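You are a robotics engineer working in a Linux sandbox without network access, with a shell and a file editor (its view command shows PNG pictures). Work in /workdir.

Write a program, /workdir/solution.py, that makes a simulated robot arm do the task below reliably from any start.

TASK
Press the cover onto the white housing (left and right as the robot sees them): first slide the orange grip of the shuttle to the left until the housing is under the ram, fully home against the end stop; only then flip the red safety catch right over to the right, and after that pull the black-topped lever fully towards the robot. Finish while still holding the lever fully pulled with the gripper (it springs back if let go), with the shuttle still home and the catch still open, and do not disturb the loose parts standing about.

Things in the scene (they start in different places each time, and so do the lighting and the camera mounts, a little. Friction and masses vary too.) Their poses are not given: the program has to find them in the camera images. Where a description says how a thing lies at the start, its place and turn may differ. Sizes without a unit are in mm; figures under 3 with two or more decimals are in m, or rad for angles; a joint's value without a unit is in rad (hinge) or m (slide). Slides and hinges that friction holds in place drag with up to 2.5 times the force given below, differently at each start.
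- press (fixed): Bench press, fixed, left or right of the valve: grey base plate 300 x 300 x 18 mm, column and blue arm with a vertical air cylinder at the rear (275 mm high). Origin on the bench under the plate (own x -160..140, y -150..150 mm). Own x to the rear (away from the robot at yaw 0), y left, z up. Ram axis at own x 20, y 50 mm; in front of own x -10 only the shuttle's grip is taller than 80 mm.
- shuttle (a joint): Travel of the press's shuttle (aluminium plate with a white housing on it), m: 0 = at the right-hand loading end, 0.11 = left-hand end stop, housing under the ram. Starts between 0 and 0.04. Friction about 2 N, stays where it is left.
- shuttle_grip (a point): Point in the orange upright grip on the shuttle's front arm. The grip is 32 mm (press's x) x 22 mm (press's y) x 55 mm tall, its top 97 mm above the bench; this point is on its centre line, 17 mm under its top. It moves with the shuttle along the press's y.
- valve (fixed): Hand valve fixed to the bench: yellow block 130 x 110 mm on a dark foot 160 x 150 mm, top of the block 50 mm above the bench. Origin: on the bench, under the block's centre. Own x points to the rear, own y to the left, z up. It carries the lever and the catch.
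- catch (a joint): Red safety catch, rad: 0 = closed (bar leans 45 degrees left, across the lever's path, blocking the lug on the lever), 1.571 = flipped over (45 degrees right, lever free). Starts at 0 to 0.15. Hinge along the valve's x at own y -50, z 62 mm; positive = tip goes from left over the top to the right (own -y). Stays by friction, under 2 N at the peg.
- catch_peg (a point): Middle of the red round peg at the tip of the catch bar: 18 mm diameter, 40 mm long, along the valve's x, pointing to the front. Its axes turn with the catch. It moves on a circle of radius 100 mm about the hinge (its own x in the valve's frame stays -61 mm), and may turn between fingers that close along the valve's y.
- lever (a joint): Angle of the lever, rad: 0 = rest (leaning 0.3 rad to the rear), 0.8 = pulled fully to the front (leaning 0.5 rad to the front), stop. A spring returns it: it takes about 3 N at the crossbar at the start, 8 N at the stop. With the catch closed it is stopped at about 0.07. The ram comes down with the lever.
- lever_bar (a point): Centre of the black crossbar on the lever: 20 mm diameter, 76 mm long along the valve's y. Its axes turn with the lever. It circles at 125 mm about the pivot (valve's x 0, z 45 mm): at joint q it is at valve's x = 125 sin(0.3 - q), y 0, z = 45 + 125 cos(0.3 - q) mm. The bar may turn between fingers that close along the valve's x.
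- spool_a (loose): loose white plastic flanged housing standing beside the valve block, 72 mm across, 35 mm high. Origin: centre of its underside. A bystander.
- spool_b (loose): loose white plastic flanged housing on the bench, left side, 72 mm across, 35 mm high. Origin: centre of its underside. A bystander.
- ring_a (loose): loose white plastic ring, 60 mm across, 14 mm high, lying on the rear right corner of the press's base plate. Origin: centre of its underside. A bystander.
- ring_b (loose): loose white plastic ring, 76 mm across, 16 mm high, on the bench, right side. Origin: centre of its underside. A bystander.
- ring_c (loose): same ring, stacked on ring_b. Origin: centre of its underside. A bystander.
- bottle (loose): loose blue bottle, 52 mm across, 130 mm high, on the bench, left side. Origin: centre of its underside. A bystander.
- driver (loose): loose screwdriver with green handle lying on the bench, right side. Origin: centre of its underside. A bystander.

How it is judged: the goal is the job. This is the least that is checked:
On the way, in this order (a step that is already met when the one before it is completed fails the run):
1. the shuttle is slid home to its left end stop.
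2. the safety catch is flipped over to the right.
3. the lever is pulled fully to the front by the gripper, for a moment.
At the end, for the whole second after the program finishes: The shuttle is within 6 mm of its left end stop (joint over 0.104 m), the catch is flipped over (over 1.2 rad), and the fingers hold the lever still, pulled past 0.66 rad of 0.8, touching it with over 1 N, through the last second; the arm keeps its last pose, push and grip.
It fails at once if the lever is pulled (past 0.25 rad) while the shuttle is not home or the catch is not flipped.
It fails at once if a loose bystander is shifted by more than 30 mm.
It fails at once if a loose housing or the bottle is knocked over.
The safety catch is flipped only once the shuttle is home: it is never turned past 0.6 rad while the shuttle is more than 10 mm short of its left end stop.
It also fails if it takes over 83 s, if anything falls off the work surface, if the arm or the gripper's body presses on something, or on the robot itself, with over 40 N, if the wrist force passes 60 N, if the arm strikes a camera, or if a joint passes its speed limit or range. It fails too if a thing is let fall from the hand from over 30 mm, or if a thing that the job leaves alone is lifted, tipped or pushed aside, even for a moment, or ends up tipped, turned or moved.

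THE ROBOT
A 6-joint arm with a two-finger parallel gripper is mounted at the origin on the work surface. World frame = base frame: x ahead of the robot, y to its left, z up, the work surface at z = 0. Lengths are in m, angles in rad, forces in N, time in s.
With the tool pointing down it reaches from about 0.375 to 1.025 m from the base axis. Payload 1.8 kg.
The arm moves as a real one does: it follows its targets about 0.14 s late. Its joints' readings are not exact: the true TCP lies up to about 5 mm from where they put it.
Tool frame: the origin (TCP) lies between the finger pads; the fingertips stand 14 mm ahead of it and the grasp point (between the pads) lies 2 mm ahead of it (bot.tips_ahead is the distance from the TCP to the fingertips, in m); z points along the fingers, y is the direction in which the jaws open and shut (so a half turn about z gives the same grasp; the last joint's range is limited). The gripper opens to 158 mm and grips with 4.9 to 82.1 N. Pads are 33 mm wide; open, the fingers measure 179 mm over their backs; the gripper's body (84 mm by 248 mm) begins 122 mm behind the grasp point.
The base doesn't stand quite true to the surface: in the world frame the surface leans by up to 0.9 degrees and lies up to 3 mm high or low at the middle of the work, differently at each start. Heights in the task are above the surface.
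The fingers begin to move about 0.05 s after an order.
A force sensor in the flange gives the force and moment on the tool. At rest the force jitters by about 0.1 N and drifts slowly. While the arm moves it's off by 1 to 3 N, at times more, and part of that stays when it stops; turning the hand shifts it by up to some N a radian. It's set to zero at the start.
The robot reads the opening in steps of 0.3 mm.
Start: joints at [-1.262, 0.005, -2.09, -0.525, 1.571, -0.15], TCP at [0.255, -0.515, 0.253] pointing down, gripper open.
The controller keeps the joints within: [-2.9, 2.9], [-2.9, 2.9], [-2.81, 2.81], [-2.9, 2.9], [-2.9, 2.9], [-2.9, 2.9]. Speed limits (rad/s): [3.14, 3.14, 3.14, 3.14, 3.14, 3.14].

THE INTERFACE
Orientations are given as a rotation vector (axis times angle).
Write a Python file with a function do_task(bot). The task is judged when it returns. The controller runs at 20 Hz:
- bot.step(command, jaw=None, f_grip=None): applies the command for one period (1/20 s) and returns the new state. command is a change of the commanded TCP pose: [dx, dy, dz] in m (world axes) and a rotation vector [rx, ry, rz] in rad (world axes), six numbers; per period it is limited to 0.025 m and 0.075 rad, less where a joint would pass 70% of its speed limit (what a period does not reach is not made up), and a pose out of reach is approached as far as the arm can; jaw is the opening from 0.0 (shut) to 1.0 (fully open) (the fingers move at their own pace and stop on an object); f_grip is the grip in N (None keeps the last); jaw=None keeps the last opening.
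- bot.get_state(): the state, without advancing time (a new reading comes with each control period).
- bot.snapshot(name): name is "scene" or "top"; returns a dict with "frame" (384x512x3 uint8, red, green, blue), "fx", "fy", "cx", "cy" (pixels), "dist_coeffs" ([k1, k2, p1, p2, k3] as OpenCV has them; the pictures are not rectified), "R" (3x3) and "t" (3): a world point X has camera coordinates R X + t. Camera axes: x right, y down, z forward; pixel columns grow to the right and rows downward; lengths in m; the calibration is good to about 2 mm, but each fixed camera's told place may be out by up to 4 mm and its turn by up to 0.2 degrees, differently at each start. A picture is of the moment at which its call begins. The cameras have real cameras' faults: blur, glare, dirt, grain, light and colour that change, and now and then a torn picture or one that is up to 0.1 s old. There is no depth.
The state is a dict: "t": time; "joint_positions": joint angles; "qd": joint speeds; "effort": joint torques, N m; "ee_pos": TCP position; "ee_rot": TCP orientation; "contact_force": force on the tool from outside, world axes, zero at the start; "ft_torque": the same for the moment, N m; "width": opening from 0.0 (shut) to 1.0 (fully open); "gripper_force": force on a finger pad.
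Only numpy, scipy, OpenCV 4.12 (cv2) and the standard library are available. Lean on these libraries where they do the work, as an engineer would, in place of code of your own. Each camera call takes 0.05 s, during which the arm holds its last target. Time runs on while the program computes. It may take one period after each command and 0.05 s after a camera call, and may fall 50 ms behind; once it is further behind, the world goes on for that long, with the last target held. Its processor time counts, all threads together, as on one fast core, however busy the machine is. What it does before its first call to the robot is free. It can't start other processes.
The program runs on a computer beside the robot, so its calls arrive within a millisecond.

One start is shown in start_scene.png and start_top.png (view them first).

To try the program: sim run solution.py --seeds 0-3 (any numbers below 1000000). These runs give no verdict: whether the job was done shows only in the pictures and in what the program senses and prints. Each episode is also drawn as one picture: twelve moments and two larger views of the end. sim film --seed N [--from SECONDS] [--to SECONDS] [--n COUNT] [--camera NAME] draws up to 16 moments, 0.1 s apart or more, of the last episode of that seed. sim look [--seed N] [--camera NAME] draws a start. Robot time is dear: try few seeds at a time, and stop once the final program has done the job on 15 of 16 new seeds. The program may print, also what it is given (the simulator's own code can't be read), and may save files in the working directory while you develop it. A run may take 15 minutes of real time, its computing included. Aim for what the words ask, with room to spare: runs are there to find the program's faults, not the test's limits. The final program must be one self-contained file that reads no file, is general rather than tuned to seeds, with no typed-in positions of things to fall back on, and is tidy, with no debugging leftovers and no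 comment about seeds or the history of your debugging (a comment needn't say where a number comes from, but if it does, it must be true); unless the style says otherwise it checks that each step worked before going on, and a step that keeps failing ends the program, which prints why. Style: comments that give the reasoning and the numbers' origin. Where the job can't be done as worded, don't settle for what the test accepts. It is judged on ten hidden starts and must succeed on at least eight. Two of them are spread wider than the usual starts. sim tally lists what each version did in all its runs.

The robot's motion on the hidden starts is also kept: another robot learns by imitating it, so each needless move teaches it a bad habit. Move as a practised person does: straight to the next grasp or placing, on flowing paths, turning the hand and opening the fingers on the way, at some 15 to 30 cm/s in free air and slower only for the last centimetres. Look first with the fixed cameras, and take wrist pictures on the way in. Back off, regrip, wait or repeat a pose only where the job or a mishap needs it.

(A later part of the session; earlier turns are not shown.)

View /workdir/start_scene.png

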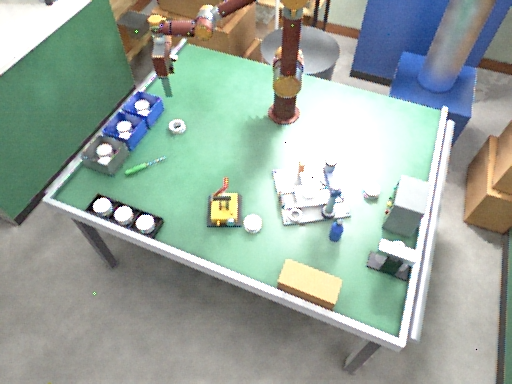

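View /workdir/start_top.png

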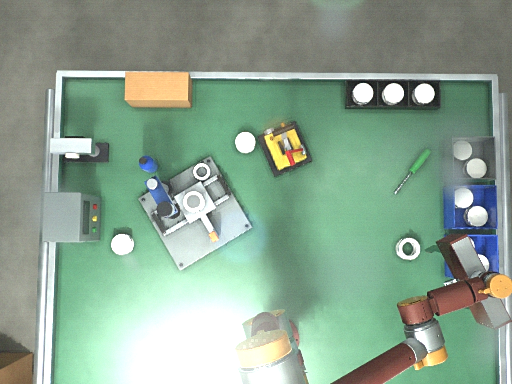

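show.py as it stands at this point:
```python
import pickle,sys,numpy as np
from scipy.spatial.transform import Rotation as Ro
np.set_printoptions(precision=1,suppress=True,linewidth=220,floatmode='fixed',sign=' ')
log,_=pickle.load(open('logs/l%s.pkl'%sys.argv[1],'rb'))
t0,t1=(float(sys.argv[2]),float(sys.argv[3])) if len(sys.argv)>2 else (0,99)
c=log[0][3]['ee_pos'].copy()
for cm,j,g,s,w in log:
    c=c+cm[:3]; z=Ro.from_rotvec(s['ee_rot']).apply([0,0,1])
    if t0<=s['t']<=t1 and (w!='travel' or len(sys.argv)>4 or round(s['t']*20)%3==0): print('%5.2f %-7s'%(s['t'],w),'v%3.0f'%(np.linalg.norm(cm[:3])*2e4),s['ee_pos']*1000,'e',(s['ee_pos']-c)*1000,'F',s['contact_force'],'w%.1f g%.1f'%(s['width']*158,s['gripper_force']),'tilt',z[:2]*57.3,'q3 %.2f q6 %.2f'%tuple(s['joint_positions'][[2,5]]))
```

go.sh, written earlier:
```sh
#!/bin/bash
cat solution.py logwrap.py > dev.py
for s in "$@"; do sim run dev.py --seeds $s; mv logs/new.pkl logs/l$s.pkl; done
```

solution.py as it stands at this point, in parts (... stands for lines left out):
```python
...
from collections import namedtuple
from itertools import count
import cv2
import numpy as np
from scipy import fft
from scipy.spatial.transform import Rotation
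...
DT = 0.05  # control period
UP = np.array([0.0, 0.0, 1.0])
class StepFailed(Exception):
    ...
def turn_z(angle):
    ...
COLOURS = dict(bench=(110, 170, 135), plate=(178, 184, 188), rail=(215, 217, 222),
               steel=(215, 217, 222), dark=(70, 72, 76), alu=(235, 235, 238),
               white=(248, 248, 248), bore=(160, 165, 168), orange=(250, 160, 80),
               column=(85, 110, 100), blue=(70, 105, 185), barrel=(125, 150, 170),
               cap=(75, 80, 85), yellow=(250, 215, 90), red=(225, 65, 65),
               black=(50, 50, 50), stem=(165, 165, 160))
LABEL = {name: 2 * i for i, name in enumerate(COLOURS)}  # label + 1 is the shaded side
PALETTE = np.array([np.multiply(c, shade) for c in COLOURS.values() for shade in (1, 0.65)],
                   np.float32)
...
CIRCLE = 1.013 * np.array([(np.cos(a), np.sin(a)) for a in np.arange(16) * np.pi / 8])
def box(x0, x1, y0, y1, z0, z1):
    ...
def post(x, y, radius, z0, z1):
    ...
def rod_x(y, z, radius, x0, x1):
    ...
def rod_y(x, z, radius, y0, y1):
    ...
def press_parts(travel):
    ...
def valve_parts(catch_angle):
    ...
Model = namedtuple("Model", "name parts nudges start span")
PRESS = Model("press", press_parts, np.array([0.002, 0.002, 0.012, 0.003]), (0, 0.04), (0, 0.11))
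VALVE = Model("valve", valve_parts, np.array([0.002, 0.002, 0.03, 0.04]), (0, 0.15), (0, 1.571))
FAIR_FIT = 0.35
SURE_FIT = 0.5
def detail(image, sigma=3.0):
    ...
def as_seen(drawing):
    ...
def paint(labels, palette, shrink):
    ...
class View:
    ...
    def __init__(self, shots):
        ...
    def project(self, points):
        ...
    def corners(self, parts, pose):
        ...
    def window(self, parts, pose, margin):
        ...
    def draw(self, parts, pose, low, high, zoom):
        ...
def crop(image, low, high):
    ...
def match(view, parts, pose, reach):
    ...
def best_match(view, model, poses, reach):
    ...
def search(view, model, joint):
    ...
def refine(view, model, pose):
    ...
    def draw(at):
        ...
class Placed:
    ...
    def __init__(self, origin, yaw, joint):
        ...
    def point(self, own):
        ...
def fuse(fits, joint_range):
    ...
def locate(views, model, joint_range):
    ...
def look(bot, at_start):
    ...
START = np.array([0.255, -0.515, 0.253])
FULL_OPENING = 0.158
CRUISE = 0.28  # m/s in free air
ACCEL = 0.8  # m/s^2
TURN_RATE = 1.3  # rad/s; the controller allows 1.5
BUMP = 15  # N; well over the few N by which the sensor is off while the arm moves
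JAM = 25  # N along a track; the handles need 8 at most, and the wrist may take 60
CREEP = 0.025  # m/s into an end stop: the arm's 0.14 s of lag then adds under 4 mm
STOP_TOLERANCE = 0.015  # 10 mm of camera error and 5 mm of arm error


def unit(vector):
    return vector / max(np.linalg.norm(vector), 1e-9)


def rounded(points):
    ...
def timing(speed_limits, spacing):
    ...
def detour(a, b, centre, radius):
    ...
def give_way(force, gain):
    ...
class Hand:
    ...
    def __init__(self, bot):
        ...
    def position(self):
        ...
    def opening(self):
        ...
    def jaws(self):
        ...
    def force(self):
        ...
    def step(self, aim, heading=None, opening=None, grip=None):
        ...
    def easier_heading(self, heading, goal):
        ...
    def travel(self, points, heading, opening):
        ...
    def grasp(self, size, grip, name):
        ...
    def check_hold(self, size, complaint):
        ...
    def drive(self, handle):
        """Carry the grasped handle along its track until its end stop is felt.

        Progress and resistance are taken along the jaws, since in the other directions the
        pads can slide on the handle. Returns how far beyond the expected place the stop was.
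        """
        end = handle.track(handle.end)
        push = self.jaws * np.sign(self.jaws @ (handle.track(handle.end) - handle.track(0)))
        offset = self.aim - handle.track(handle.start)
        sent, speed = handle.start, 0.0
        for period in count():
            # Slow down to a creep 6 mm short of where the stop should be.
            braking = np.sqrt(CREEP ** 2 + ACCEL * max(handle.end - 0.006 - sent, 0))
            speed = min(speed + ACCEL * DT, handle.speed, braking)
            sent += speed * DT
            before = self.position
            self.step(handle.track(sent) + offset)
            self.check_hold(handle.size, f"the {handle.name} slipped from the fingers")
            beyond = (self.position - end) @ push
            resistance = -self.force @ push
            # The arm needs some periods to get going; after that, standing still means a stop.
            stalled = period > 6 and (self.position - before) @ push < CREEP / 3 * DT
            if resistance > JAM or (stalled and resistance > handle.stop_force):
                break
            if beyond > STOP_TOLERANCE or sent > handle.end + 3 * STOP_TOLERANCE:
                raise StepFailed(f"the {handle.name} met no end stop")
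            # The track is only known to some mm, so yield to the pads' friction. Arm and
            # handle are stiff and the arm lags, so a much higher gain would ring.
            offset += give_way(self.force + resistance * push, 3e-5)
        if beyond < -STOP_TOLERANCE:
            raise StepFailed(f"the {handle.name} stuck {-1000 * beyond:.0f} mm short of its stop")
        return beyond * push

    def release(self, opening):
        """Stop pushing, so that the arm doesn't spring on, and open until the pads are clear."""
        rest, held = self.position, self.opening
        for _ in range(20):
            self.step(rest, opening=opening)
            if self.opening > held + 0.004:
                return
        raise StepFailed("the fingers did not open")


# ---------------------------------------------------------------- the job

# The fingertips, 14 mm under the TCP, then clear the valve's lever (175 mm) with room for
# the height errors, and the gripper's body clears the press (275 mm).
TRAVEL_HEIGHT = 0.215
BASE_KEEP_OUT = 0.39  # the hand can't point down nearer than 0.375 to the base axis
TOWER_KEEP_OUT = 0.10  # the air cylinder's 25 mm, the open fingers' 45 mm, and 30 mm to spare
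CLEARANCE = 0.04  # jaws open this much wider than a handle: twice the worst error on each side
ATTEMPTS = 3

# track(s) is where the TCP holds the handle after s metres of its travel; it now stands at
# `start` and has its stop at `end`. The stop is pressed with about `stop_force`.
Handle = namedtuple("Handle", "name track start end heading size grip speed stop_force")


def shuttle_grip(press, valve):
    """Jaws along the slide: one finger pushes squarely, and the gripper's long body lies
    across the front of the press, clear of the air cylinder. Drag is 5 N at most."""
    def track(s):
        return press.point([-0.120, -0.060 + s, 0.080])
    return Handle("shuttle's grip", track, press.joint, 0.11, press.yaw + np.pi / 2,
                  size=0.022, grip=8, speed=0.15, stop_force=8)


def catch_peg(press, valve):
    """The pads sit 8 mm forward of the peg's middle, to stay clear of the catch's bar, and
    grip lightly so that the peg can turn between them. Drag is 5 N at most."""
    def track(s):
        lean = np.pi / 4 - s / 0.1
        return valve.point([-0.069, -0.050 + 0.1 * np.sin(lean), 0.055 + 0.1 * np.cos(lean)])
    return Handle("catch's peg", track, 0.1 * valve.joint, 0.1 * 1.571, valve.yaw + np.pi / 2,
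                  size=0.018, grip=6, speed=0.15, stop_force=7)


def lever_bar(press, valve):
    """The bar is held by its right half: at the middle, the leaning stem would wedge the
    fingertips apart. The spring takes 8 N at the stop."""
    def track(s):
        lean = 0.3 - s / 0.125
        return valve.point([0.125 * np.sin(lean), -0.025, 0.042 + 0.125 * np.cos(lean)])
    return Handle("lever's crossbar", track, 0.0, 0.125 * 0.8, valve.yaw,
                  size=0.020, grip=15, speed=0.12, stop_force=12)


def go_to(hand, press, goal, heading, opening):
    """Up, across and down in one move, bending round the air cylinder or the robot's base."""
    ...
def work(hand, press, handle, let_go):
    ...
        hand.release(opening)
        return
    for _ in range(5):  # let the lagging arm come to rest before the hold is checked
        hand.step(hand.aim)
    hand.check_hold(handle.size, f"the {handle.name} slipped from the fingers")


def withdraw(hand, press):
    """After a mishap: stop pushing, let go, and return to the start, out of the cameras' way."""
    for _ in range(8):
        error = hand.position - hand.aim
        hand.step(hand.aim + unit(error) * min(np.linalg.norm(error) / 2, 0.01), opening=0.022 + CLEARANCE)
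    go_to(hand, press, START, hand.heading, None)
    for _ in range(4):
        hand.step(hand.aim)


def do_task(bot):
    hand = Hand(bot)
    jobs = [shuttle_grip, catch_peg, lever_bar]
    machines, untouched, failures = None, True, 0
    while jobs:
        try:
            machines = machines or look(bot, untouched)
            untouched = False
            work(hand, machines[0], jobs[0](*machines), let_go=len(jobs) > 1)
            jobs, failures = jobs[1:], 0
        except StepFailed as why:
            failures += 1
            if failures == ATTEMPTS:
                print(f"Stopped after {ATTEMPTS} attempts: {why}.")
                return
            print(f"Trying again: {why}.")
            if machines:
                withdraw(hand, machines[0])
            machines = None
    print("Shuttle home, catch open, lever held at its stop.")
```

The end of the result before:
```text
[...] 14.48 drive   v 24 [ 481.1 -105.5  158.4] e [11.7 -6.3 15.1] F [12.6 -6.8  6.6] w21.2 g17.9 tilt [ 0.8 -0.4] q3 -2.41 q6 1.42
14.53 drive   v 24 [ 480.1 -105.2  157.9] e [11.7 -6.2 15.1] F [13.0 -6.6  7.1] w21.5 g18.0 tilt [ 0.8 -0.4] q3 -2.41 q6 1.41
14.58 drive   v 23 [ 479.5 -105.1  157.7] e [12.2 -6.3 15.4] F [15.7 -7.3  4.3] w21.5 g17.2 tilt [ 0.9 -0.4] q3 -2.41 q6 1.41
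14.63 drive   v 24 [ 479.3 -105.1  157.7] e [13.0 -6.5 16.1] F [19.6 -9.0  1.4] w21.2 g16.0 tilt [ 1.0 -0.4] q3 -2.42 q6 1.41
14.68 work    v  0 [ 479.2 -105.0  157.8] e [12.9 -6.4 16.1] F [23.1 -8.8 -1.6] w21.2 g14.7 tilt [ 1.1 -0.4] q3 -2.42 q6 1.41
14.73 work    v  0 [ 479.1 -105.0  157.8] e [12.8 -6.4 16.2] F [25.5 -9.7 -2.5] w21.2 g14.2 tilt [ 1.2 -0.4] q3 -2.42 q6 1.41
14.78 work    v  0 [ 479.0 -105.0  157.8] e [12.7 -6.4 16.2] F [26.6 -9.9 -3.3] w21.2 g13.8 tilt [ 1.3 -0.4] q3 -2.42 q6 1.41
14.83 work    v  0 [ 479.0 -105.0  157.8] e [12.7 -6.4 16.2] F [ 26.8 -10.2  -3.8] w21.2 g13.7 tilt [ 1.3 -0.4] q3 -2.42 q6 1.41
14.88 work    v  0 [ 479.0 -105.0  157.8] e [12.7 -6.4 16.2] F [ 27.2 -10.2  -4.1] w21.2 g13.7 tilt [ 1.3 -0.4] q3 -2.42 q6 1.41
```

```bash
cd /workdir; python3 - <<'E'
s=open('move_part.py').read()
s=s.replace("Returns how far beyond the expected place the stop was.","Returns the stop's offset from its expected place.")
a=s.index("def work("); b=s.index("def withdraw(")
s=s[:a]+'''def work(hand, press, valve, job, last):
    """Fetch a handle and drive it to its stop; then let go of it, or keep hold of the last."""
    handle = job(press, valve)
    # Aiming 3 mm along the track makes the closing fingers ease the handle off the stop
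    # that it may be resting on, not wedge it against it.
    handle = handle._replace(start=min(handle.start + 0.003, handle.end))
    opening = handle.size + CLEARANCE
    go_to(hand, press, handle.track(handle.start), handle.heading, opening)
    hand.grasp(handle.size, handle.grip, handle.name)
    error = hand.drive(handle)
    if last:
        hand.hold(handle)
    else:
        # The cameras' and the arm's errors are much the same all over the bench, so what
        # the stop has shown of them also corrects the next grasp.
        valve.origin = valve.origin + error
        hand.release(opening)


'''+s[b:]
s=s.replace("work(hand, machines[0], jobs[0](*machines), let_go=len(jobs) > 1)","work(hand, *machines, jobs[0], last=len(jobs) == 1)")
s=s.replace('''    def release(self, opening):''','''    def hold(self, handle):
        """Stay pressed on the stop, and check the hold once the arm is at rest."""
        # Half of the 4 mm that the lagging arm has yet to add leaves a push of some 15 N.
        at_stop = self.position
        aim = self.aim + 0.002 * unit(at_stop - self.aim)
        for _ in range(5):
            self.step(aim)
        self.check_hold(handle.size, f"the {handle.name} slipped from the fingers")
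        if np.linalg.norm(self.position - at_stop) > 0.003:
            raise StepFailed(f"the {handle.name} did not stay at its stop")

    def release(self, opening):''')
open('move_part.py','w').write(s)
E
cat >> logwrap.py <<'E'
_hold = Hand.hold
def hold(self, h):
    p = self.position; _hold(self, h); print('hold F', self.force.round(1), 'moved', (1e3*(self.position-p)).round(1))
Hand.hold = hold
E
cat see_part.py move_part.py > solution.py; ./go.sh 1 9 11 2
```

View /workdir/pics/film_19_0.png

```text
seed 1: ran (14.17 s, 0.47 s of it while the program computed)
  peaks (forces smoothed over 0.04 s; joint_speed as a share of its limit): {'wrist_N': 21.12, 'joint_speed': 0.37}
  printed:
    shuttle's grip t=4.2 start 32  stop err -5.5  pos-track [ 1.4 -5.3  1.3]  F [ 12.3 -13.5 -12.9] w 22.1
    catch's peg t=8.8 start 18  stop err 0.7  pos-track [-0.1 -0.7 -2.9]  F [-6.1  9.1  8.8] w 17.0
    lever's crossbar t=12.6 start 3  stop err -2.1  pos-track [ 2.1 -0.1  2.9]  F [15.8  0.6  0.9] w 19.7
    hold F [19.1  1.  -2. ] moved [-0.2  0.  -0. ]
    Shuttle home, catch open, lever held at its stop.
seed 1 drawn, picture: /workdir/pics/film_20_1.png
1 run
seed 9: ran (21.11 s, 0.66 s of it while the program computed)
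  peaks (forces smoothed over 0.04 s; joint_speed as a share of its limit): {'wrist_N': 19.28, 'joint_speed': 0.5}
  printed:
    shuttle's grip t=5.1 start 43  stop err -7.3  pos-track [ 0.1 -7.6 -0. ]  F [ -7.9 -12.3  14.3] w 22.1
    catch's peg t=8.6 start 4  stop err -120.9  pos-track [ 66.3 101.1  16.6]  F [6.  9.9 8.6] w 26.1
    Trying again: the catch's peg slipped from the fingers (they are 26 mm apart).
    catch's peg t=15.6 start 45  stop err 7.1  pos-track [-2.9 -6.6 -8.1]  F [ 0.3  9.1 11.2] w 17.0
    lever's crossbar t=19.6 start 3  stop err 0.5  pos-track [-0.1  0.8  2.1]  F [ 9.6 -9.1  0.9] w 19.7
    hold F [ 13.1 -11.7  -2.3] moved [-0.2  0.1 -0.1]
    Shuttle home, catch open, lever held at its stop.
seed 9 drawn, picture: /workdir/pics/film_21_9.png
1 run
seed 11: ran (17.11 s, 1.11 s of it while the program computed)
  peaks (forces smoothed over 0.04 s; joint_speed as a share of its limit): {'wrist_N': 16.91, 'joint_speed': 0.49}
  printed:
    shuttle's grip t=6.7 start 31  stop err 0.1  pos-track [ 1.7  0.4 -0.1]  F [ -1.7 -11.    9.5] w 22.1
    catch's peg t=11.5 start 8  stop err 3.5  pos-track [ 0.4 -3.4 -4.3]  F [-6.2  7.   9.6] w 17.0
    lever's crossbar t=15.6 start 3  stop err 0.4  pos-track [-0.6  0.9  0.9]  F [14.4 -1.9  1.8] w 19.7
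    hold F [17.7 -2.   0.8] moved [-0.1 -0.  -0. ]
    Shuttle home, catch open, lever held at its stop.
seed 11 drawn, picture: /workdir/pics/film_22_11.png
1 run
seed 2: ran (14.68 s, 0.33 s of it while the program computed)
  peaks (forces smoothed over 0.04 s; joint_speed as a share of its limit): {'wrist_N': 16.46, 'joint_speed': 0.39}
  printed:
    shuttle's grip t=4.3 start 43  stop err -5.1  pos-track [ 2.3 -4.7  2.8]  F [11.1 -6.2 -9.9] w 22.1
    catch's peg t=9.1 start 7  stop err 2.0  pos-track [ 0.2 -2.  -3.9]  F [-6.7  7.6  7.7] w 17.0
    lever's crossbar t=13.1 start 3  stop err 1.8  pos-track [-1.8  0.3  0.5]  F [12.7  1.7  2.6] w 19.7
    hold F [13.8  1.   3.2] moved [-0.1  0.  -0.1]
    Shuttle home, catch open, lever held at its stop.
seed 2 drawn, picture: /workdir/pics/film_23_2.png
1 run
```

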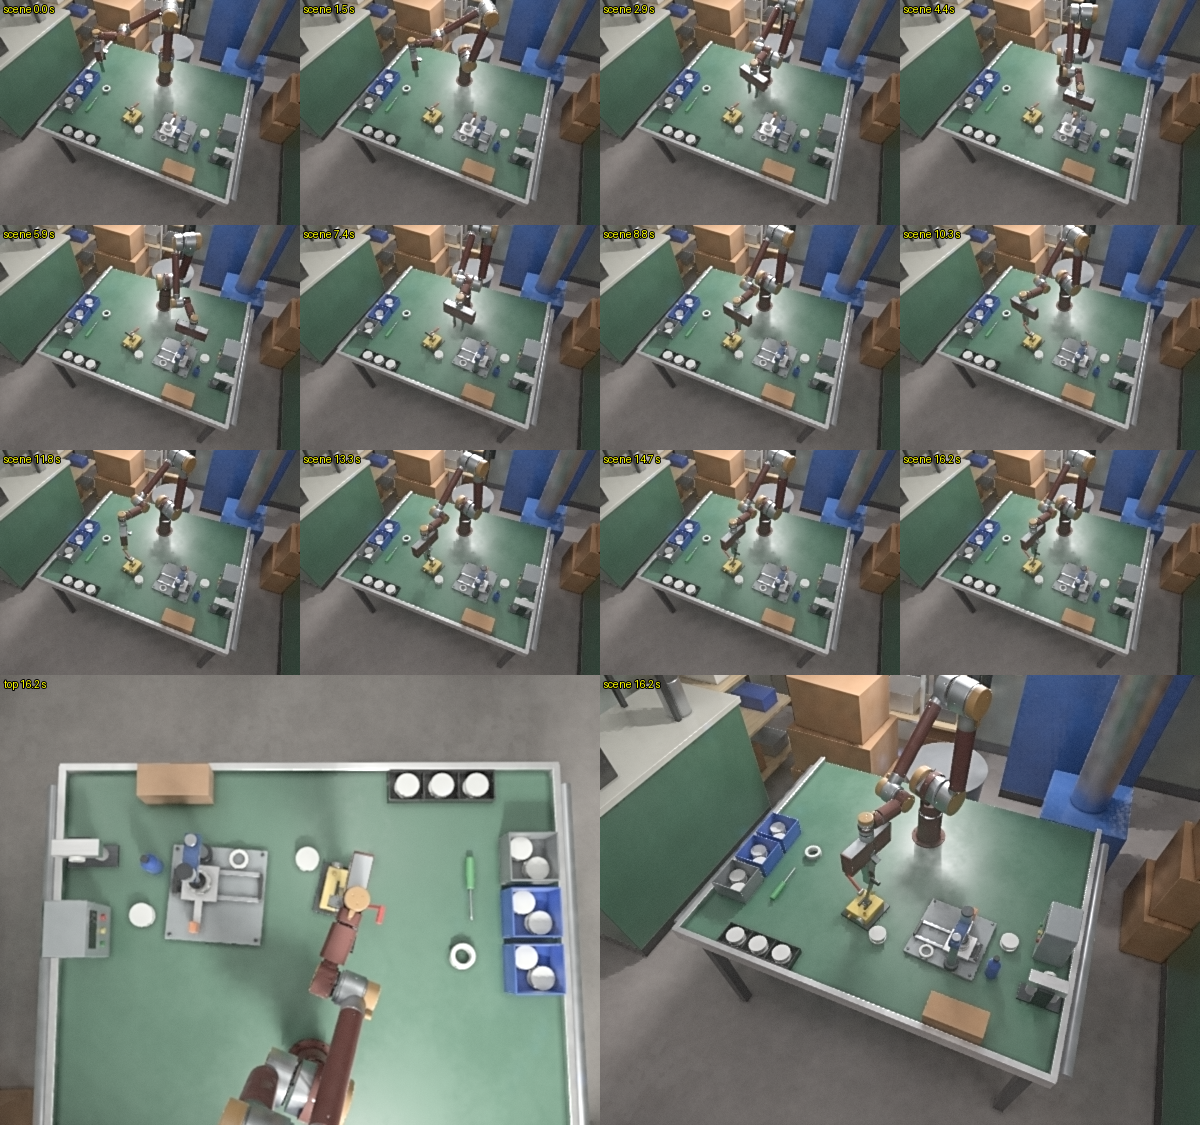

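```bash
cd /workdir; python3 show.py 9 7.8 8.8; echo; python3 show.py 9 14 15; echo; python3 show.py 2 7.1 8.2;  python3 show.py 11 9.4 10.4
```

```text
 7.80 travel  v 23 [ 391.4 -215.9  135.2] e [  1.9   0.2  11.1] F [-0.3  2.4 -1.5] w57.9 g0.0 tilt [ 0.1  0.1] q3 -2.52 q6 -0.13
 7.90 grasp   v  0 [ 391.0 -216.7  130.8] e [ 1.5 -0.6  7.0] F [-0.1  2.5 -1.5] w57.9 g0.0 tilt [ 0.1  0.1] q3 -2.53 q6 -0.13
 7.95 grasp   v  0 [ 390.8 -217.0  129.7] e [ 1.3 -0.9  5.9] F [ 0.2  2.0 -0.9] w51.5 g0.0 tilt [ 0.0  0.1] q3 -2.53 q6 -0.13
 8.00 grasp   v  0 [ 390.8 -217.4  129.1] e [ 1.3 -1.3  5.4] F [-0.4  2.1 -0.8] w39.4 g0.0 tilt [ 0.0  0.0] q3 -2.53 q6 -0.13
 8.05 grasp   v  0 [ 390.9 -217.8  129.0] e [ 1.4 -1.6  5.2] F [ 0.3  1.5 -1.0] w25.5 g0.0 tilt [ 0.1  0.0] q3 -2.53 q6 -0.13
 8.10 grasp   v  0 [ 391.6 -216.9  128.8] e [ 2.1 -0.8  5.1] F [ 1.3  5.3  1.1] w17.9 g7.1 tilt [ 0.2  0.2] q3 -2.53 q6 -0.13
 8.15 grasp   v  1 [ 391.6 -217.0  128.8] e [ 2.1 -0.9  5.0] F [-1.3  5.7  2.7] w17.9 g6.0 tilt [ 0.2  0.2] q3 -2.53 q6 -0.13
 8.20 drive   v 40 [ 391.6 -217.0  128.8] e [ 2.9  0.4  3.7] F [-1.6  6.1  3.3] w17.9 g6.0 tilt [ 0.2  0.1] q3 -2.53 q6 -0.13
 8.25 drive   v 81 [ 391.6 -217.0  128.8] e [ 4.6  2.9  1.0] F [-1.3  7.4  5.0] w17.9 g6.0 tilt [ 0.3  0.2] q3 -2.53 q6 -0.13
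 8.30 drive   v121 [ 391.7 -217.0  128.8] e [ 7.3  6.8 -2.8] F [ 0.2  9.8  3.9] w17.9 g6.0 tilt [ 0.4  0.4] q3 -2.53 q6 -0.13
 8.35 drive   v151 [ 391.0 -217.6  129.6] e [10.1 11.4 -6.2] F [  4.4  10.1   2.5] w17.9 g6.0 tilt [ 0.5  0.6] q3 -2.53 q6 -0.14
 8.40 drive   v150 [ 389.6 -219.8  132.2] e [12.2 14.8 -7.3] F [  6.1  11.7   5.0] w17.9 g6.0 tilt [ 0.6  0.7] q3 -2.53 q6 -0.15
 8.45 drive   v151 [ 387.7 -222.9  135.5] e [14.0 17.4 -7.2] F [  5.6  13.8   7.2] w18.5 g6.2 tilt [ 0.8  0.8] q3 -2.52 q6 -0.16
 8.50 drive   v151 [ 384.6 -227.7  139.0] e [14.7 18.4 -6.5] F [  3.1  14.9  11.3] w21.8 g6.0 tilt [ 0.8  0.7] q3 -2.52 q6 -0.17
 8.55 drive   v152 [ 381.0 -233.3  142.4] e [15.1 18.7 -5.6] F [  5.8  12.0   7.6] w26.1 g4.5 tilt [ 0.7  0.7] q3 -2.52 q6 -0.19
 8.60 withdraw v200 [ 375.3 -241.6  145.4] e [ 4.1  2.9  1.2] F [-2.9  7.0 10.4] w17.0 g8.3 tilt [ 0.4  0.2] q3 -2.51 q6 -0.20
 8.65 withdraw v 70 [ 371.2 -248.1  147.4] e [-1.8 -6.0  5.0] F [-1.6 -0.2  0.7] w23.7 g0.0 tilt [-0.0 -0.3] q3 -2.51 q6 -0.21
 8.70 withdraw v 47 [ 370.5 -247.4  146.4] e [-1.3 -3.3  3.9] F [-0.5  2.2 -0.8] w35.5 g0.0 tilt [-0.1 -0.2] q3 -2.51 q6 -0.21
 8.75 withdraw v 25 [ 369.9 -245.9  145.4] e [-1.0 -1.1  3.3] F [-0.8  4.0 -2.0] w49.4 g0.0 tilt [-0.2 -0.0] q3 -2.51 q6 -0.21
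 8.80 withdraw v 23 [ 370.4 -247.6  146.5] e [ 0.3 -3.3  5.2] F [-1.1  1.3  0.2] w57.6 g0.0 tilt [-0.1 -0.2] q3 -2.51 q6 -0.21

14.01 drive   v120 [ 372.7 -241.5  149.9] e [ 6.8  6.5  1.7] F [-2.9  3.1  2.4] w17.9 g6.0 tilt [-0.0 -0.1] q3 -2.51 q6 -0.19
14.06 drive   v150 [ 372.8 -241.6  149.8] e [ 10.9  12.6   0.3] F [-1.7  6.6  4.3] w17.9 g6.0 tilt [ 0.2  0.2] q3 -2.51 q6 -0.20
14.11 drive   v150 [ 372.4 -242.2  149.8] e [14.7 18.2 -0.4] F [  0.0  13.7   9.3] w17.9 g6.0 tilt [ 0.6  0.6] q3 -2.51 q6 -0.21
14.16 drive   v150 [ 369.5 -247.2  151.1] e [ 15.9  19.4   0.4] F [ 1.6  9.6  7.9] w17.9 g5.9 tilt [ 0.6  0.5] q3 -2.51 q6 -0.23
14.21 drive   v150 [ 365.3 -253.8  152.2] e [ 15.9  19.0   1.6] F [ 0.2  5.3  7.3] w17.6 g5.4 tilt [ 0.5  0.3] q3 -2.51 q6 -0.24
14.26 drive   v150 [ 361.7 -259.6  152.7] e [ 16.3  19.4   3.0] F [-0.3  7.4  6.9] w17.3 g5.7 tilt [ 0.5  0.3] q3 -2.51 q6 -0.26
14.31 drive   v149 [ 357.4 -266.2  153.2] e [ 16.1  19.0   4.7] F [-0.7  6.9  7.4] w17.0 g6.0 tilt [ 0.5  0.2] q3 -2.51 q6 -0.27
14.36 drive   v149 [ 353.1 -272.3  153.2] e [ 15.8  18.9   6.6] F [ 2.8  3.7  3.3] w17.0 g6.0 tilt [ 0.5  0.2] q3 -2.51 q6 -0.29
14.41 drive   v150 [ 349.4 -277.5  152.6] e [ 15.9  19.6   8.5] F [ 5.9  2.8  2.7] w17.0 g6.0 tilt [ 0.5  0.3] q3 -2.51 q6 -0.30
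14.46 drive   v149 [ 345.1 -283.9  151.4] e [ 15.3  19.0  10.4] F [ 4.1  1.9  2.4] w17.0 g6.0 tilt [ 0.5  0.3] q3 -2.51 q6 -0.32
14.51 drive   v147 [ 341.0 -290.3  149.5] e [ 14.7  18.1  11.9] F [ 3.2  2.8  2.4] w17.0 g6.0 tilt [ 0.4  0.2] q3 -2.51 q6 -0.33
14.56 drive   v125 [ 336.9 -296.6  147.0] e [ 13.4  16.2  12.8] F [ 2.9  4.2  3.2] w17.0 g6.0 tilt [ 0.3  0.2] q3 -2.51 q6 -0.35
14.61 drive   v103 [ 332.7 -302.9  144.0] e [ 11.5  13.5  12.7] F [ 1.9  2.5  2.2] w17.0 g6.0 tilt [ 0.2  0.2] q3 -2.51 q6 -0.36
14.66 drive   v 81 [ 329.1 -308.5  140.7] e [  9.6  10.6  12.0] F [-0.5  3.2  1.9] w17.0 g6.0 tilt [ 0.1  0.2] q3 -2.51 q6 -0.38
14.71 drive   v 58 [ 326.0 -313.1  137.5] e [  7.8   7.8  10.7] F [ 0.3  3.8  1.0] w17.0 g6.0 tilt [ 0.1  0.2] q3 -2.51 q6 -0.39
14.76 drive   v 32 [ 323.5 -316.8  134.7] e [ 5.9  5.1  8.9] F [-0.4  3.9 -0.2] w17.0 g6.0 tilt [ 0.0  0.2] q3 -2.51 q6 -0.39
14.81 drive   v 25 [ 321.5 -319.9  132.6] e [ 4.4  2.8  7.7] F [-0.5  3.6  1.2] w17.0 g6.0 tilt [ 0.0  0.2] q3 -2.51 q6 -0.40
14.86 drive   v 25 [ 320.1 -322.1  131.1] e [ 3.5  1.4  7.0] F [-1.1  2.8  1.5] w17.0 g6.3 tilt [-0.0  0.1] q3 -2.51 q6 -0.41
14.91 drive   v 25 [ 319.0 -323.6  130.0] e [ 2.9  0.6  6.8] F [ 0.5  4.4  1.1] w17.0 g6.2 tilt [-0.0  0.1] q3 -2.51 q6 -0.41
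14.96 drive   v 25 [ 318.3 -324.8  129.1] e [ 2.7  0.2  6.8] F [-0.1  4.6  0.9] w17.0 g6.0 tilt [ 0.0  0.1] q3 -2.51 q6 -0.41

 7.13 grasp   v  0 [ 394.0  345.7  131.5] e [ 0.5 -2.7  2.3] F [-0.2  2.0 -0.0] w39.4 g0.0 tilt [-0.1 -0.1] q3 -2.35 q6 0.56
 7.18 grasp   v  0 [ 394.1  346.1  131.4] e [ 0.6 -2.4  2.1] F [-0.8  2.3  0.7] w25.5 g0.0 tilt [-0.0 -0.0] q3 -2.35 q6 0.56
 7.23 grasp   v  0 [ 394.2  347.1  131.7] e [ 0.7 -1.4  2.4] F [-1.2  2.3 -0.2] w17.9 g5.6 tilt [-0.0  0.1] q3 -2.35 q6 0.56
 7.28 grasp   v  0 [ 394.2  347.1  131.6] e [ 0.7 -1.3  2.4] F [-1.4  2.7  1.4] w17.9 g6.0 tilt [ 0.0  0.1] q3 -2.35 q6 0.56
 7.33 drive   v 40 [ 394.2  347.1  131.5] e [ 0.7  0.2  1.0] F [-1.7  3.1  1.9] w17.9 g6.0 tilt [ 0.0  0.1] q3 -2.35 q6 0.56
 7.38 drive   v 80 [ 394.2  347.1  131.6] e [ 0.7  3.4 -1.5] F [-0.4  3.5  1.2] w17.9 g6.0 tilt [ 0.0  0.1] q3 -2.35 q6 0.56
 7.43 drive   v120 [ 394.1  347.0  131.6] e [ 0.6  8.1 -5.0] F [ 2.0  5.2 -0.6] w17.9 g6.0 tilt [ 0.0  0.1] q3 -2.35 q6 0.56
 7.48 drive   v150 [ 393.9  345.7  133.0] e [ 0.5 13.1 -7.6] F [ 3.3  6.4 -2.7] w17.9 g6.0 tilt [ 0.1  0.2] q3 -2.35 q6 0.55
 7.53 drive   v150 [ 393.9  342.4  136.1] e [ 0.5 16.5 -8.0] F [ 4.0  5.6 -0.7] w17.9 g6.0 tilt [ 0.1  0.2] q3 -2.35 q6 0.55
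 7.58 drive   v150 [ 393.9  337.9  139.9] e [ 0.4 18.8 -7.1] F [ 3.6  6.2  1.5] w17.9 g6.0 tilt [ 0.2  0.3] q3 -2.36 q6 0.54
 7.63 drive   v150 [ 393.9  332.7  143.9] e [ 0.4 20.8 -5.6] F [ 1.9  6.7  1.1] w17.9 g6.0 tilt [ 0.2  0.4] q3 -2.36 q6 0.53
 7.68 drive   v150 [ 393.9  327.2  147.6] e [ 0.4 22.5 -3.8] F [ 0.4  6.1  3.9] w17.9 g6.0 tilt [ 0.2  0.5] q3 -2.37 q6 0.52
 7.73 drive   v150 [ 393.9  321.5  151.0] e [ 0.4 24.1 -1.8] F [-1.4  8.3  4.8] w17.9 g6.0 tilt [ 0.3  0.7] q3 -2.38 q6 0.51
 7.78 drive   v150 [ 394.0  314.9  153.8] e [  0.5  25.0   0.0] F [-4.3  7.5  5.3] w17.9 g6.0 tilt [ 0.3  0.7] q3 -2.38 q6 0.49
 7.83 drive   v150 [ 394.0  307.5  155.5] e [  0.6  25.1   1.4] F [-3.5  4.4  7.7] w17.9 g6.0 tilt [ 0.3  0.7] q3 -2.39 q6 0.48
 7.88 drive   v150 [ 393.9  299.9  156.7] e [  0.6  25.0   2.7] F [-4.2  5.0  8.2] w17.9 g6.0 tilt [ 0.3  0.7] q3 -2.40 q6 0.47
 7.93 drive   v150 [ 393.9  292.0  157.2] e [  0.6  24.5   4.0] F [-4.4  4.9  7.8] w17.9 g6.0 tilt [ 0.3  0.6] q3 -2.41 q6 0.45
 7.98 drive   v149 [ 393.8  284.0  157.2] e [  0.6  23.9   5.2] F [-3.2  5.4  7.2] w17.9 g6.0 tilt [ 0.3  0.5] q3 -2.42 q6 0.44
 8.03 drive   v149 [ 393.6  275.9  156.5] e [  0.6  23.0   6.3] F [-1.6  5.6  4.7] w17.9 g6.0 tilt [ 0.3  0.4] q3 -2.43 q6 0.42
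 8.08 drive   v150 [ 393.4  267.6  155.1] e [  0.4  21.8   7.4] F [ 1.6  5.7  2.8] w17.9 g6.0 tilt [ 0.2  0.3] q3 -2.44 q6 0.41
 8.13 drive   v150 [ 393.1  259.1  153.1] e [  0.0  20.2   8.4] F [ 3.4  4.9  1.9] w17.6 g6.0 tilt [ 0.1  0.1] q3 -2.45 q6 0.40
 8.18 drive   v150 [ 392.7  251.1  150.4] e [-0.3 18.8  9.2] F [ 3.7  3.5  1.5] w17.6 g5.9 tilt [-0.0  0.0] q3 -2.46 q6 0.38
 9.46 travel  v 19 [573.7 -58.7 135.7] e [ 2.1 -4.5 11.9] F [ 2.8  1.7  0.0] w57.9 g0.0 tilt [-0.0  0.1] q3 -2.22 q6 -0.40
 9.51 grasp   v  0 [573.4 -58.9 133.4] e [ 1.9 -4.7  9.5] F [ 3.0  1.3 -0.9] w57.9 g0.0 tilt [-0.0  0.1] q3 -2.22 q6 -0.40
 9.56 grasp   v  0 [573.4 -59.2 131.9] e [ 1.8 -5.0  8.0] F [ 2.7  1.0 -0.8] w51.5 g0.0 tilt [-0.0  0.1] q3 -2.22 q6 -0.40
 9.61 grasp   v  0 [573.5 -59.6 131.3] e [ 1.9 -5.4  7.4] F [ 2.6  1.6  0.2] w39.4 g0.0 tilt [-0.0  0.1] q3 -2.22 q6 -0.40
 9.66 grasp   v  0 [573.7 -59.9 131.2] e [ 2.2 -5.7  7.3] F [ 3.4  1.3  0.7] w25.5 g0.0 tilt [ 0.0  0.0] q3 -2.22 q6 -0.40
 9.71 grasp   v  0 [573.9 -59.8 131.1] e [ 2.3 -5.6  7.2] F [ 1.1  2.6  1.7] w17.9 g5.6 tilt [ 0.0  0.1] q3 -2.22 q6 -0.40
 9.76 grasp   v  0 [573.9 -59.8 131.1] e [ 2.3 -5.6  7.2] F [ 0.8  3.1  2.1] w17.9 g6.0 tilt [ 0.1  0.1] q3 -2.22 q6 -0.40
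 9.81 drive   v 40 [573.9 -59.8 131.1] e [ 2.1 -4.1  5.9] F [ 1.3  3.2  3.3] w17.9 g6.0 tilt [ 0.1  0.1] q3 -2.22 q6 -0.40
 9.86 drive   v 80 [573.9 -59.8 131.1] e [ 1.7 -1.0  3.4] F [-0.0  4.5  3.7] w17.9 g6.0 tilt [ 0.1  0.1] q3 -2.22 q6 -0.40
 9.91 drive   v120 [573.9 -59.9 131.0] e [ 1.0  3.8 -0.1] F [-0.6  6.0  4.4] w17.9 g6.0 tilt [ 0.1  0.3] q3 -2.22 q6 -0.40
 9.96 drive   v151 [573.8 -60.0 131.0] e [ 0.0 10.0 -4.2] F [ 1.1  9.6  5.4] w17.9 g6.0 tilt [ 0.1  0.6] q3 -2.22 q6 -0.40
10.01 drive   v151 [574.0 -61.4 132.3] e [-0.7 15.2 -6.4] F [  0.7  13.6   7.2] w17.9 g6.0 tilt [ 0.1  0.9] q3 -2.22 q6 -0.41
10.06 drive   v151 [574.6 -65.0 135.3] e [-1.1 18.5 -6.4] F [-2.2 13.9 12.1] w19.1 g6.2 tilt [ 0.1  1.0] q3 -2.21 q6 -0.42
10.11 drive   v152 [575.6 -72.8 138.9] e [-1.0 17.7 -5.5] F [-2.0  8.2 13.2] w17.9 g9.8 tilt [ 0.0  0.6] q3 -2.21 q6 -0.43
10.16 drive   v152 [577.1 -81.2 142.8] e [-0.4 16.5 -3.8] F [ 0.2  7.1  9.9] w17.9 g6.0 tilt [ 0.1  0.5] q3 -2.20 q6 -0.44
10.21 drive   v151 [578.1 -88.9 145.8] e [-0.4 16.1 -2.3] F [ 2.6  4.7  4.3] w17.9 g6.0 tilt [ 0.1  0.3] q3 -2.19 q6 -0.45
10.26 drive   v150 [579.0 -96.1 148.0] e [-0.6 16.3 -1.0] F [ 4.8  5.4  3.2] w17.9 g6.0 tilt [ 0.1  0.3] q3 -2.18 q6 -0.46
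10.31 drive   v150 [ 579.8 -103.7  149.8] e [-0.8 16.1  0.6] F [ 6.3  3.8  0.4] w17.9 g6.0 tilt [ 0.1  0.3] q3 -2.18 q6 -0.47
10.36 drive   v150 [ 580.7 -111.4  151.8] e [-1.0 15.8  3.1] F [ 6.9  3.6 -2.0] w17.9 g6.0 tilt [ 0.1  0.2] q3 -2.17 q6 -0.48
```

```bash
cd /workdir; python3 - <<'E'
s=open('move_part.py').read()
a=s.index("def catch_peg("); b=s.index("def lever_bar(")
s=s[:a]+'''def catch_peg(press, valve):
    """The pads sit 8 mm forward of the peg's middle, to stay clear of the catch's bar.

    The peg turns in the fingers. Were it to rub on the pushing pad, the friction would press
    it down and all but lock the catch at 45 degrees. So the hand rises 9 mm more than the peg
    does, enough for the peg (radius 9 mm) to roll on that pad; to leave room for this the grasp
    starts 10 mm deep. Drag is 5 N at most.
    """
    def track(s):
        lean = np.pi / 4 - s / 0.1
        roll = -0.010 + 0.009 * np.cos(2 * lean)
        return valve.point([-0.069, -0.050 + 0.1 * np.sin(lean), 0.062 + 0.1 * np.cos(lean) + roll])
    return Handle("catch's peg", track, 0.1 * valve.joint, 0.1 * 1.571, valve.yaw + np.pi / 2,
                  size=0.018, grip=10, speed=0.15, stop_force=7)


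'''+s[b:]
s=s.replace("size=0.022, grip=8","size=0.022, grip=10")
s=s.replace("STOP_TOLERANCE = 0.015  # 10 mm of camera error and 5 mm of arm error","TOLERANCE = 0.02  # on a handle's place: up to 10 mm from the cameras, 5 from the arm, 5 to spare")
s=s.replace("sent > handle.end + 3 * STOP_TOLERANCE","sent > handle.end + 2 * TOLERANCE").replace("STOP_TOLERANCE","TOLERANCE")
s=s.replace("creep 6 mm short","creep 8 mm short").replace("handle.end - 0.006 - sent","handle.end - 0.008 - sent")
s=s.replace("CLEARANCE = 0.04  # jaws open this much wider than a handle: twice the worst error on each side\n","")
s=s.replace("handle.size + CLEARANCE","handle.size + 2 * TOLERANCE").replace("0.022 + CLEARANCE","0.022 + 2 * TOLERANCE")
s=s.replace('''fingertips apart. The spring takes 8 N at the stop."""''','''fingertips apart. The grasp is 3 mm deep, and the spring takes 8 N at the stop."""''')
a=s.index("def do_task(")
s=s[:a]+'''def do_task(bot):
    hand = Hand(bot)
    press = valve = None
    for job in (shuttle_grip, catch_peg, lever_bar):
        for attempt in range(1, ATTEMPTS + 1):
            try:
                if press is None:
                    press, valve = look(bot, at_start=True)
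                elif attempt > 1:
                    withdraw(hand, press)
                    press, valve = look(bot, at_start=False)
                work(hand, press, valve, job, last=job is lever_bar)
                break
            except StepFailed as why:
                print(f"Attempt {attempt} of {ATTEMPTS} failed: {why}.")
        else:
            print("Stopped: the job is not done.")
            return
    print("Shuttle home, catch open, lever held at its stop.")
'''
open('move_part.py','w').write(s)
E
cat see_part.py move_part.py > solution.py; ./go.sh 9 11 4;  python3 show.py 9 8 10.2; python3 show.py 11 9.8 10.6
```

```text
seed 9: ran (15.55 s, 0.25 s of it while the program computed)
  peaks (forces smoothed over 0.04 s; joint_speed as a share of its limit): {'wrist_N': 20.36, 'joint_speed': 0.5}
  printed:
    shuttle's grip t=5.2 start 43  stop err -7.3  pos-track [ 0.1 -7.7  0. ]  F [ -8.7 -12.   15.1] w 22.1
    catch's peg t=9.8 start 4  stop err 0.1  pos-track [-0.8  0.4 -1.5]  F [-5.7 13.3 16.2] w 17.0
    lever's crossbar t=14.0 start 3  stop err 3.1  pos-track [-2.2  2.1  1.3]  F [ 11.3 -10.2   0.2] w 19.7
    hold F [ 14.1 -11.9  -1.6] moved [-0.1  0.1 -0.1]
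    Shuttle home, catch open, lever held at its stop.
seed 9 drawn, picture: /workdir/pics/film_24_9.png
1 run
seed 11: ran (16.48 s, 0.33 s of it while the program computed)
  peaks (forces smoothed over 0.04 s; joint_speed as a share of its limit): {'wrist_N': 18.01, 'joint_speed': 0.49}
  printed:
    shuttle's grip t=6.0 start 31  stop err 0.1  pos-track [ 1.7  0.3 -0.1]  F [ -1.8 -11.4   9.8] w 22.1
    catch's peg t=10.8 start 8  stop err 3.5  pos-track [ 1.6 -3.3 -2.1]  F [-6.   6.9 16.6] w 17.0
    lever's crossbar t=14.9 start 3  stop err 0.4  pos-track [-0.5  0.9  0.8]  F [14.1 -1.3  2. ] w 19.7
    hold F [15.9 -1.5  1.3] moved [-0.1 -0.  -0.1]
    Shuttle home, catch open, lever held at its stop.
seed 11 drawn, picture: /workdir/pics/film_25_11.png
1 run
seed 4: ran (14.63 s, 0.53 s of it while the program computed)
  peaks (forces smoothed over 0.04 s; joint_speed as a share of its limit): {'wrist_N': 22.08, 'joint_speed': 0.48}
  printed:
    shuttle's grip t=4.7 start 25  stop err -5.6  pos-track [ 2.2 -5.2  1. ]  F [12.1 -5.4 -7.8] w 22.1
    catch's peg t=9.3 start 15  stop err 1.9  pos-track [ 3.1 -0.5 -1.9]  F [-11.4   1.7  19.8] w 17.0
    lever's crossbar t=13.1 start 3  stop err -4.5  pos-track [3.8 2.4 5.1]  F [12.4  4.3  1.9] w 19.7
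    hold F [16.6  6.4 -0.9] moved [-0.2 -0.1 -0. ]
    Shuttle home, catch open, lever held at its stop.
seed 4 drawn, picture: /workdir/pics/film_26_4.png
1 run
 8.00 grasp   v  0 [ 390.9 -217.0  127.6] e [ 1.4 -0.9  6.1] F [-0.5  2.1 -1.0] w51.5 g0.0 tilt [ 0.0  0.1] q3 -2.53 q6 -0.13
 8.05 grasp   v  0 [ 390.8 -217.4  126.9] e [ 1.4 -1.2  5.4] F [ 0.2  1.3 -1.3] w39.4 g0.0 tilt [ 0.0  0.0] q3 -2.53 q6 -0.13
 8.10 grasp   v  0 [ 390.9 -217.8  126.7] e [ 1.4 -1.6  5.2] F [-0.5  1.2 -0.9] w25.5 g0.0 tilt [ 0.1  0.0] q3 -2.53 q6 -0.13
 8.15 grasp   v  0 [ 391.5 -217.1  126.6] e [ 2.0 -1.0  5.1] F [ 0.5  5.9  1.5] w17.3 g10.1 tilt [ 0.2  0.1] q3 -2.53 q6 -0.13
 8.20 grasp   v  1 [ 391.5 -217.2  126.6] e [ 2.0 -1.1  5.1] F [-1.6  5.5  2.7] w17.3 g9.7 tilt [ 0.2  0.1] q3 -2.53 q6 -0.13
 8.25 drive   v 45 [ 391.6 -217.2  126.6] e [ 2.8  0.2  3.4] F [-2.0  6.3  4.5] w17.3 g9.6 tilt [ 0.2  0.1] q3 -2.53 q6 -0.13
 8.30 drive   v 91 [ 391.6 -217.2  126.5] e [ 4.6  2.7 -0.0] F [-1.6  7.6  4.4] w17.3 g9.6 tilt [ 0.2  0.2] q3 -2.53 q6 -0.13
 8.35 drive   v135 [ 391.5 -217.2  126.6] e [ 7.1  6.6 -4.8] F [ 1.1  8.5  1.9] w17.3 g9.6 tilt [ 0.4  0.3] q3 -2.53 q6 -0.13
 8.40 drive   v165 [ 390.5 -218.3  128.1] e [ 9.5 10.7 -8.8] F [ 6.6  6.9 -0.8] w17.3 g10.0 tilt [ 0.4  0.5] q3 -2.53 q6 -0.14
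 8.45 drive   v163 [ 388.0 -221.7  131.3] e [ 10.6  12.8 -10.3] F [ 8.6  3.0 -3.8] w17.0 g10.5 tilt [ 0.4  0.4] q3 -2.53 q6 -0.15
 8.50 drive   v159 [ 384.8 -226.5  135.4] e [ 11.0  13.8 -10.4] F [ 6.1  2.9 -1.4] w17.0 g10.9 tilt [ 0.3  0.3] q3 -2.52 q6 -0.16
 8.55 drive   v157 [ 381.2 -231.6  139.7] e [11.1 14.6 -9.7] F [ 6.5 -0.7 -4.0] w17.0 g11.0 tilt [ 0.2  0.2] q3 -2.52 q6 -0.17
 8.60 drive   v154 [ 377.2 -237.1  143.6] e [11.0 15.2 -8.6] F [ 5.6  0.1 -5.9] w17.0 g11.1 tilt [ 0.1  0.2] q3 -2.52 q6 -0.18
 8.65 drive   v152 [ 373.2 -242.8  147.0] e [10.9 15.7 -7.2] F [ 6.3 -0.7 -9.3] w17.0 g11.1 tilt [ 0.1  0.2] q3 -2.51 q6 -0.20
 8.70 drive   v151 [ 369.3 -248.3  149.9] e [10.9 16.5 -5.6] F [ 5.9  0.2 -8.9] w17.0 g10.9 tilt [ 0.1  0.3] q3 -2.51 q6 -0.22
 8.75 drive   v150 [ 365.6 -253.7  152.1] e [11.2 17.4 -3.9] F [ 4.6  1.4 -5.4] w17.3 g10.4 tilt [ 0.1  0.3] q3 -2.50 q6 -0.23
 8.80 drive   v150 [ 361.8 -259.5  153.8] e [11.3 18.0 -2.0] F [ 3.6  4.1 -3.9] w17.3 g10.1 tilt [ 0.1  0.4] q3 -2.50 q6 -0.25
 8.85 drive   v150 [ 357.7 -265.5  154.6] e [11.3 18.3 -0.3] F [ 4.8  2.4 -5.8] w17.3 g10.4 tilt [ 0.1  0.4] q3 -2.50 q6 -0.26
 8.90 drive   v152 [ 353.7 -271.3  154.7] e [ 11.3  18.7   1.5] F [ 7.0  4.0 -6.1] w17.0 g10.9 tilt [ 0.1  0.5] q3 -2.50 q6 -0.28
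 8.95 drive   v154 [ 349.6 -277.4  155.2] e [ 11.1  18.7   4.4] F [ 3.8  4.2 -6.4] w17.3 g10.5 tilt [ 0.1  0.4] q3 -2.50 q6 -0.30
 9.00 drive   v156 [ 345.7 -283.2  154.7] e [ 11.1  19.0   7.1] F [ 4.6  4.5 -3.0] w17.3 g10.2 tilt [ 0.1  0.5] q3 -2.50 q6 -0.31
 9.05 drive   v158 [ 341.6 -289.4  153.0] e [ 10.7  18.6   9.2] F [ 4.2  2.9 -3.3] w17.0 g10.8 tilt [ 0.1  0.5] q3 -2.50 q6 -0.33
 9.10 drive   v161 [ 337.4 -295.8  150.7] e [ 10.2  17.8  11.3] F [ 0.2  5.2 -0.4] w17.0 g10.8 tilt [ 0.0  0.4] q3 -2.50 q6 -0.34
 9.15 drive   v142 [ 333.3 -302.4  147.8] e [  9.1  16.0  12.7] F [-1.4  7.7  1.9] w16.7 g10.1 tilt [-0.1  0.4] q3 -2.50 q6 -0.36
 9.20 drive   v120 [ 329.0 -309.3  144.4] e [  7.3  12.8  13.2] F [-3.9  6.5  0.5] w16.7 g7.2 tilt [-0.3  0.2] q3 -2.50 q6 -0.37
 9.25 drive   v 96 [ 325.3 -315.5  140.8] e [  5.6   9.5  12.9] F [-6.0  6.6  2.0] w17.0 g10.0 tilt [-0.4  0.1] q3 -2.50 q6 -0.38
 9.30 drive   v 71 [ 322.2 -320.1  136.9] e [  4.0   6.9  11.6] F [-5.5  7.4  1.6] w17.0 g10.0 tilt [-0.4  0.1] q3 -2.50 q6 -0.39
 9.35 drive   v 43 [ 319.7 -323.8  133.4] e [ 2.5  4.4  9.6] F [-5.6  6.8  1.5] w17.0 g10.0 tilt [-0.4  0.1] q3 -2.50 q6 -0.40
 9.40 drive   v 28 [ 317.9 -326.5  130.5] e [ 1.3  2.4  7.8] F [-5.1  6.5  1.7] w17.0 g10.0 tilt [-0.4  0.1] q3 -2.50 q6 -0.41
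 9.45 drive   v 28 [ 316.6 -328.4  128.4] e [ 0.6  1.2  6.7] F [-5.3  5.8  1.7] w17.0 g10.0 tilt [-0.4  0.1] q3 -2.50 q6 -0.41
 9.50 drive   v 28 [ 315.7 -329.7  126.9] e [ 0.3  0.6  6.1] F [-4.8  5.7  1.8] w17.0 g10.0 tilt [-0.4  0.1] q3 -2.50 q6 -0.42
 9.55 drive   v 28 [ 315.0 -330.8  125.7] e [ 0.2  0.3  6.0] F [-3.7  6.3  1.9] w17.0 g10.0 tilt [-0.4  0.1] q3 -2.51 q6 -0.42
 9.60 drive   v 28 [ 314.4 -331.6  124.6] e [ 0.2  0.1  5.9] F [-4.8  6.8  2.1] w17.0 g10.0 tilt [-0.3  0.1] q3 -2.51 q6 -0.42
 9.65 drive   v 28 [ 313.9 -332.4  123.6] e [ 0.2 -0.0  6.0] F [-4.2  6.7  1.8] w17.0 g10.0 tilt [-0.3  0.1] q3 -2.51 q6 -0.43
 9.70 drive   v 28 [ 313.4 -333.2  122.6] e [ 0.2 -0.1  6.0] F [-3.8  6.7  2.4] w17.0 g10.0 tilt [-0.3  0.1] q3 -2.51 q6 -0.43
 9.75 drive   v 28 [ 313.4 -333.7  122.0] e [ 0.9  0.0  6.5] F [-8.0 14.9 14.3] w17.0 g10.0 tilt [-0.2  0.1] q3 -2.51 q6 -0.43
 9.80 drive   v 24 [ 313.9 -334.0  121.3] e [ 2.0  0.3  6.6] F [-5.7 15.1 15.1] w17.0 g10.0 tilt [-0.1  0.1] q3 -2.51 q6 -0.43
 9.85 release v 64 [ 314.3 -334.3  120.6] e [ 1.0 -2.3  4.0] F [-3.3 15.5 15.4] w17.0 g10.0 tilt [ 0.1  0.2] q3 -2.51 q6 -0.43
 9.90 release v  0 [ 312.7 -336.2  120.2] e [-0.6 -4.1  3.6] F [ 1.0  1.6 -0.8] w23.3 g0.0 tilt [-0.2 -0.1] q3 -2.51 q6 -0.43
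10.05 travel  v100 [ 311.8 -336.6  120.5] e [-1.5 -4.6 -5.1] F [-3.0  0.4 -1.7] w56.1 g0.0 tilt [-0.3 -0.1] q3 -2.51 q6 -0.43
10.20 travel  v220 [ 309.9 -332.3  128.8] e [ -3.4  -0.2 -23.8] F [-1.5  1.9 -2.8] w59.7 g0.0 tilt [-0.5  0.4] q3 -2.50 q6 -0.43
 9.83 drive   v157 [ 585.1 -143.8  159.2] e [-1.1 12.1 15.3] F [ 2.3  1.8  4.2] w17.9 g10.0 tilt [ 0.1 -0.1] q3 -2.14 q6 -0.52
 9.88 drive   v159 [ 586.1 -151.3  157.0] e [-1.1 11.4 17.2] F [ 1.7  1.6  6.3] w17.9 g10.0 tilt [ 0.0 -0.1] q3 -2.13 q6 -0.53
 9.93 drive   v152 [ 587.2 -158.9  154.1] e [-0.9  9.9 18.6] F [ 1.8  1.6  6.8] w17.9 g10.0 tilt [-0.0 -0.2] q3 -2.13 q6 -0.55
 9.98 drive   v130 [ 588.3 -166.6  150.5] e [-0.5  7.3 19.0] F [ 3.3  1.3  6.5] w17.9 g10.0 tilt [-0.0 -0.3] q3 -2.12 q6 -0.55
10.03 drive   v107 [ 589.2 -173.6  146.5] e [-0.2  4.3 18.6] F [ 3.8  0.6  6.5] w17.9 g10.0 tilt [-0.0 -0.3] q3 -2.12 q6 -0.56
10.08 drive   v 83 [ 590.0 -179.5  142.5] e [  0.2   1.4  17.6] F [ 5.5  0.2  6.8] w17.9 g10.0 tilt [-0.0 -0.4] q3 -2.12 q6 -0.57
10.13 drive   v 57 [ 590.7 -184.4  138.8] e [ 0.5 -1.6 15.9] F [ 5.8  0.1  6.0] w17.9 g10.0 tilt [-0.0 -0.4] q3 -2.11 q6 -0.58
10.18 drive   v 27 [ 591.2 -188.2  135.6] e [ 0.9 -4.5 13.6] F [ 5.0 -1.4  5.8] w17.9 g10.0 tilt [-0.0 -0.4] q3 -2.11 q6 -0.58
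10.23 drive   v 27 [ 591.6 -191.0  133.1] e [ 1.1 -6.3 12.0] F [ 6.6 -1.7  5.0] w17.9 g10.0 tilt [-0.0 -0.4] q3 -2.11 q6 -0.59
10.28 drive   v 27 [ 591.8 -192.8  131.3] e [ 1.2 -7.2 11.2] F [ 5.8 -1.6  6.2] w17.9 g10.0 tilt [-0.0 -0.4] q3 -2.11 q6 -0.59
10.33 drive   v 27 [ 592.0 -194.1  130.0] e [ 1.2 -7.6 10.9] F [ 5.1 -1.1  5.4] w17.9 g10.0 tilt [-0.1 -0.5] q3 -2.11 q6 -0.59
10.38 drive   v 27 [ 592.2 -195.2  128.9] e [ 1.2 -7.8 10.8] F [ 4.2 -1.4  5.9] w17.9 g10.0 tilt [-0.1 -0.5] q3 -2.11 q6 -0.59
10.43 drive   v 27 [ 592.3 -196.2  127.8] e [ 1.2 -7.9 10.8] F [ 4.3 -1.1  6.2] w17.9 g10.0 tilt [-0.1 -0.5] q3 -2.11 q6 -0.59
10.48 drive   v 27 [ 592.5 -197.1  126.8] e [ 1.2 -8.0 10.8] F [ 4.8 -1.7  6.0] w17.9 g10.0 tilt [-0.1 -0.5] q3 -2.11 q6 -0.59
10.53 drive   v 27 [ 592.6 -198.0  125.8] e [ 1.2 -8.0 10.8] F [  1.9   0.3  11.0] w17.9 g10.0 tilt [-0.1 -0.5] q3 -2.11 q6 -0.60
10.58 drive   v 25 [ 592.9 -198.2  125.5] e [ 1.4 -7.4 11.4] F [-5.1  3.3 18.4] w17.9 g10.0 tilt [-0.0 -0.5] q3 -2.11 q6 -0.60
```

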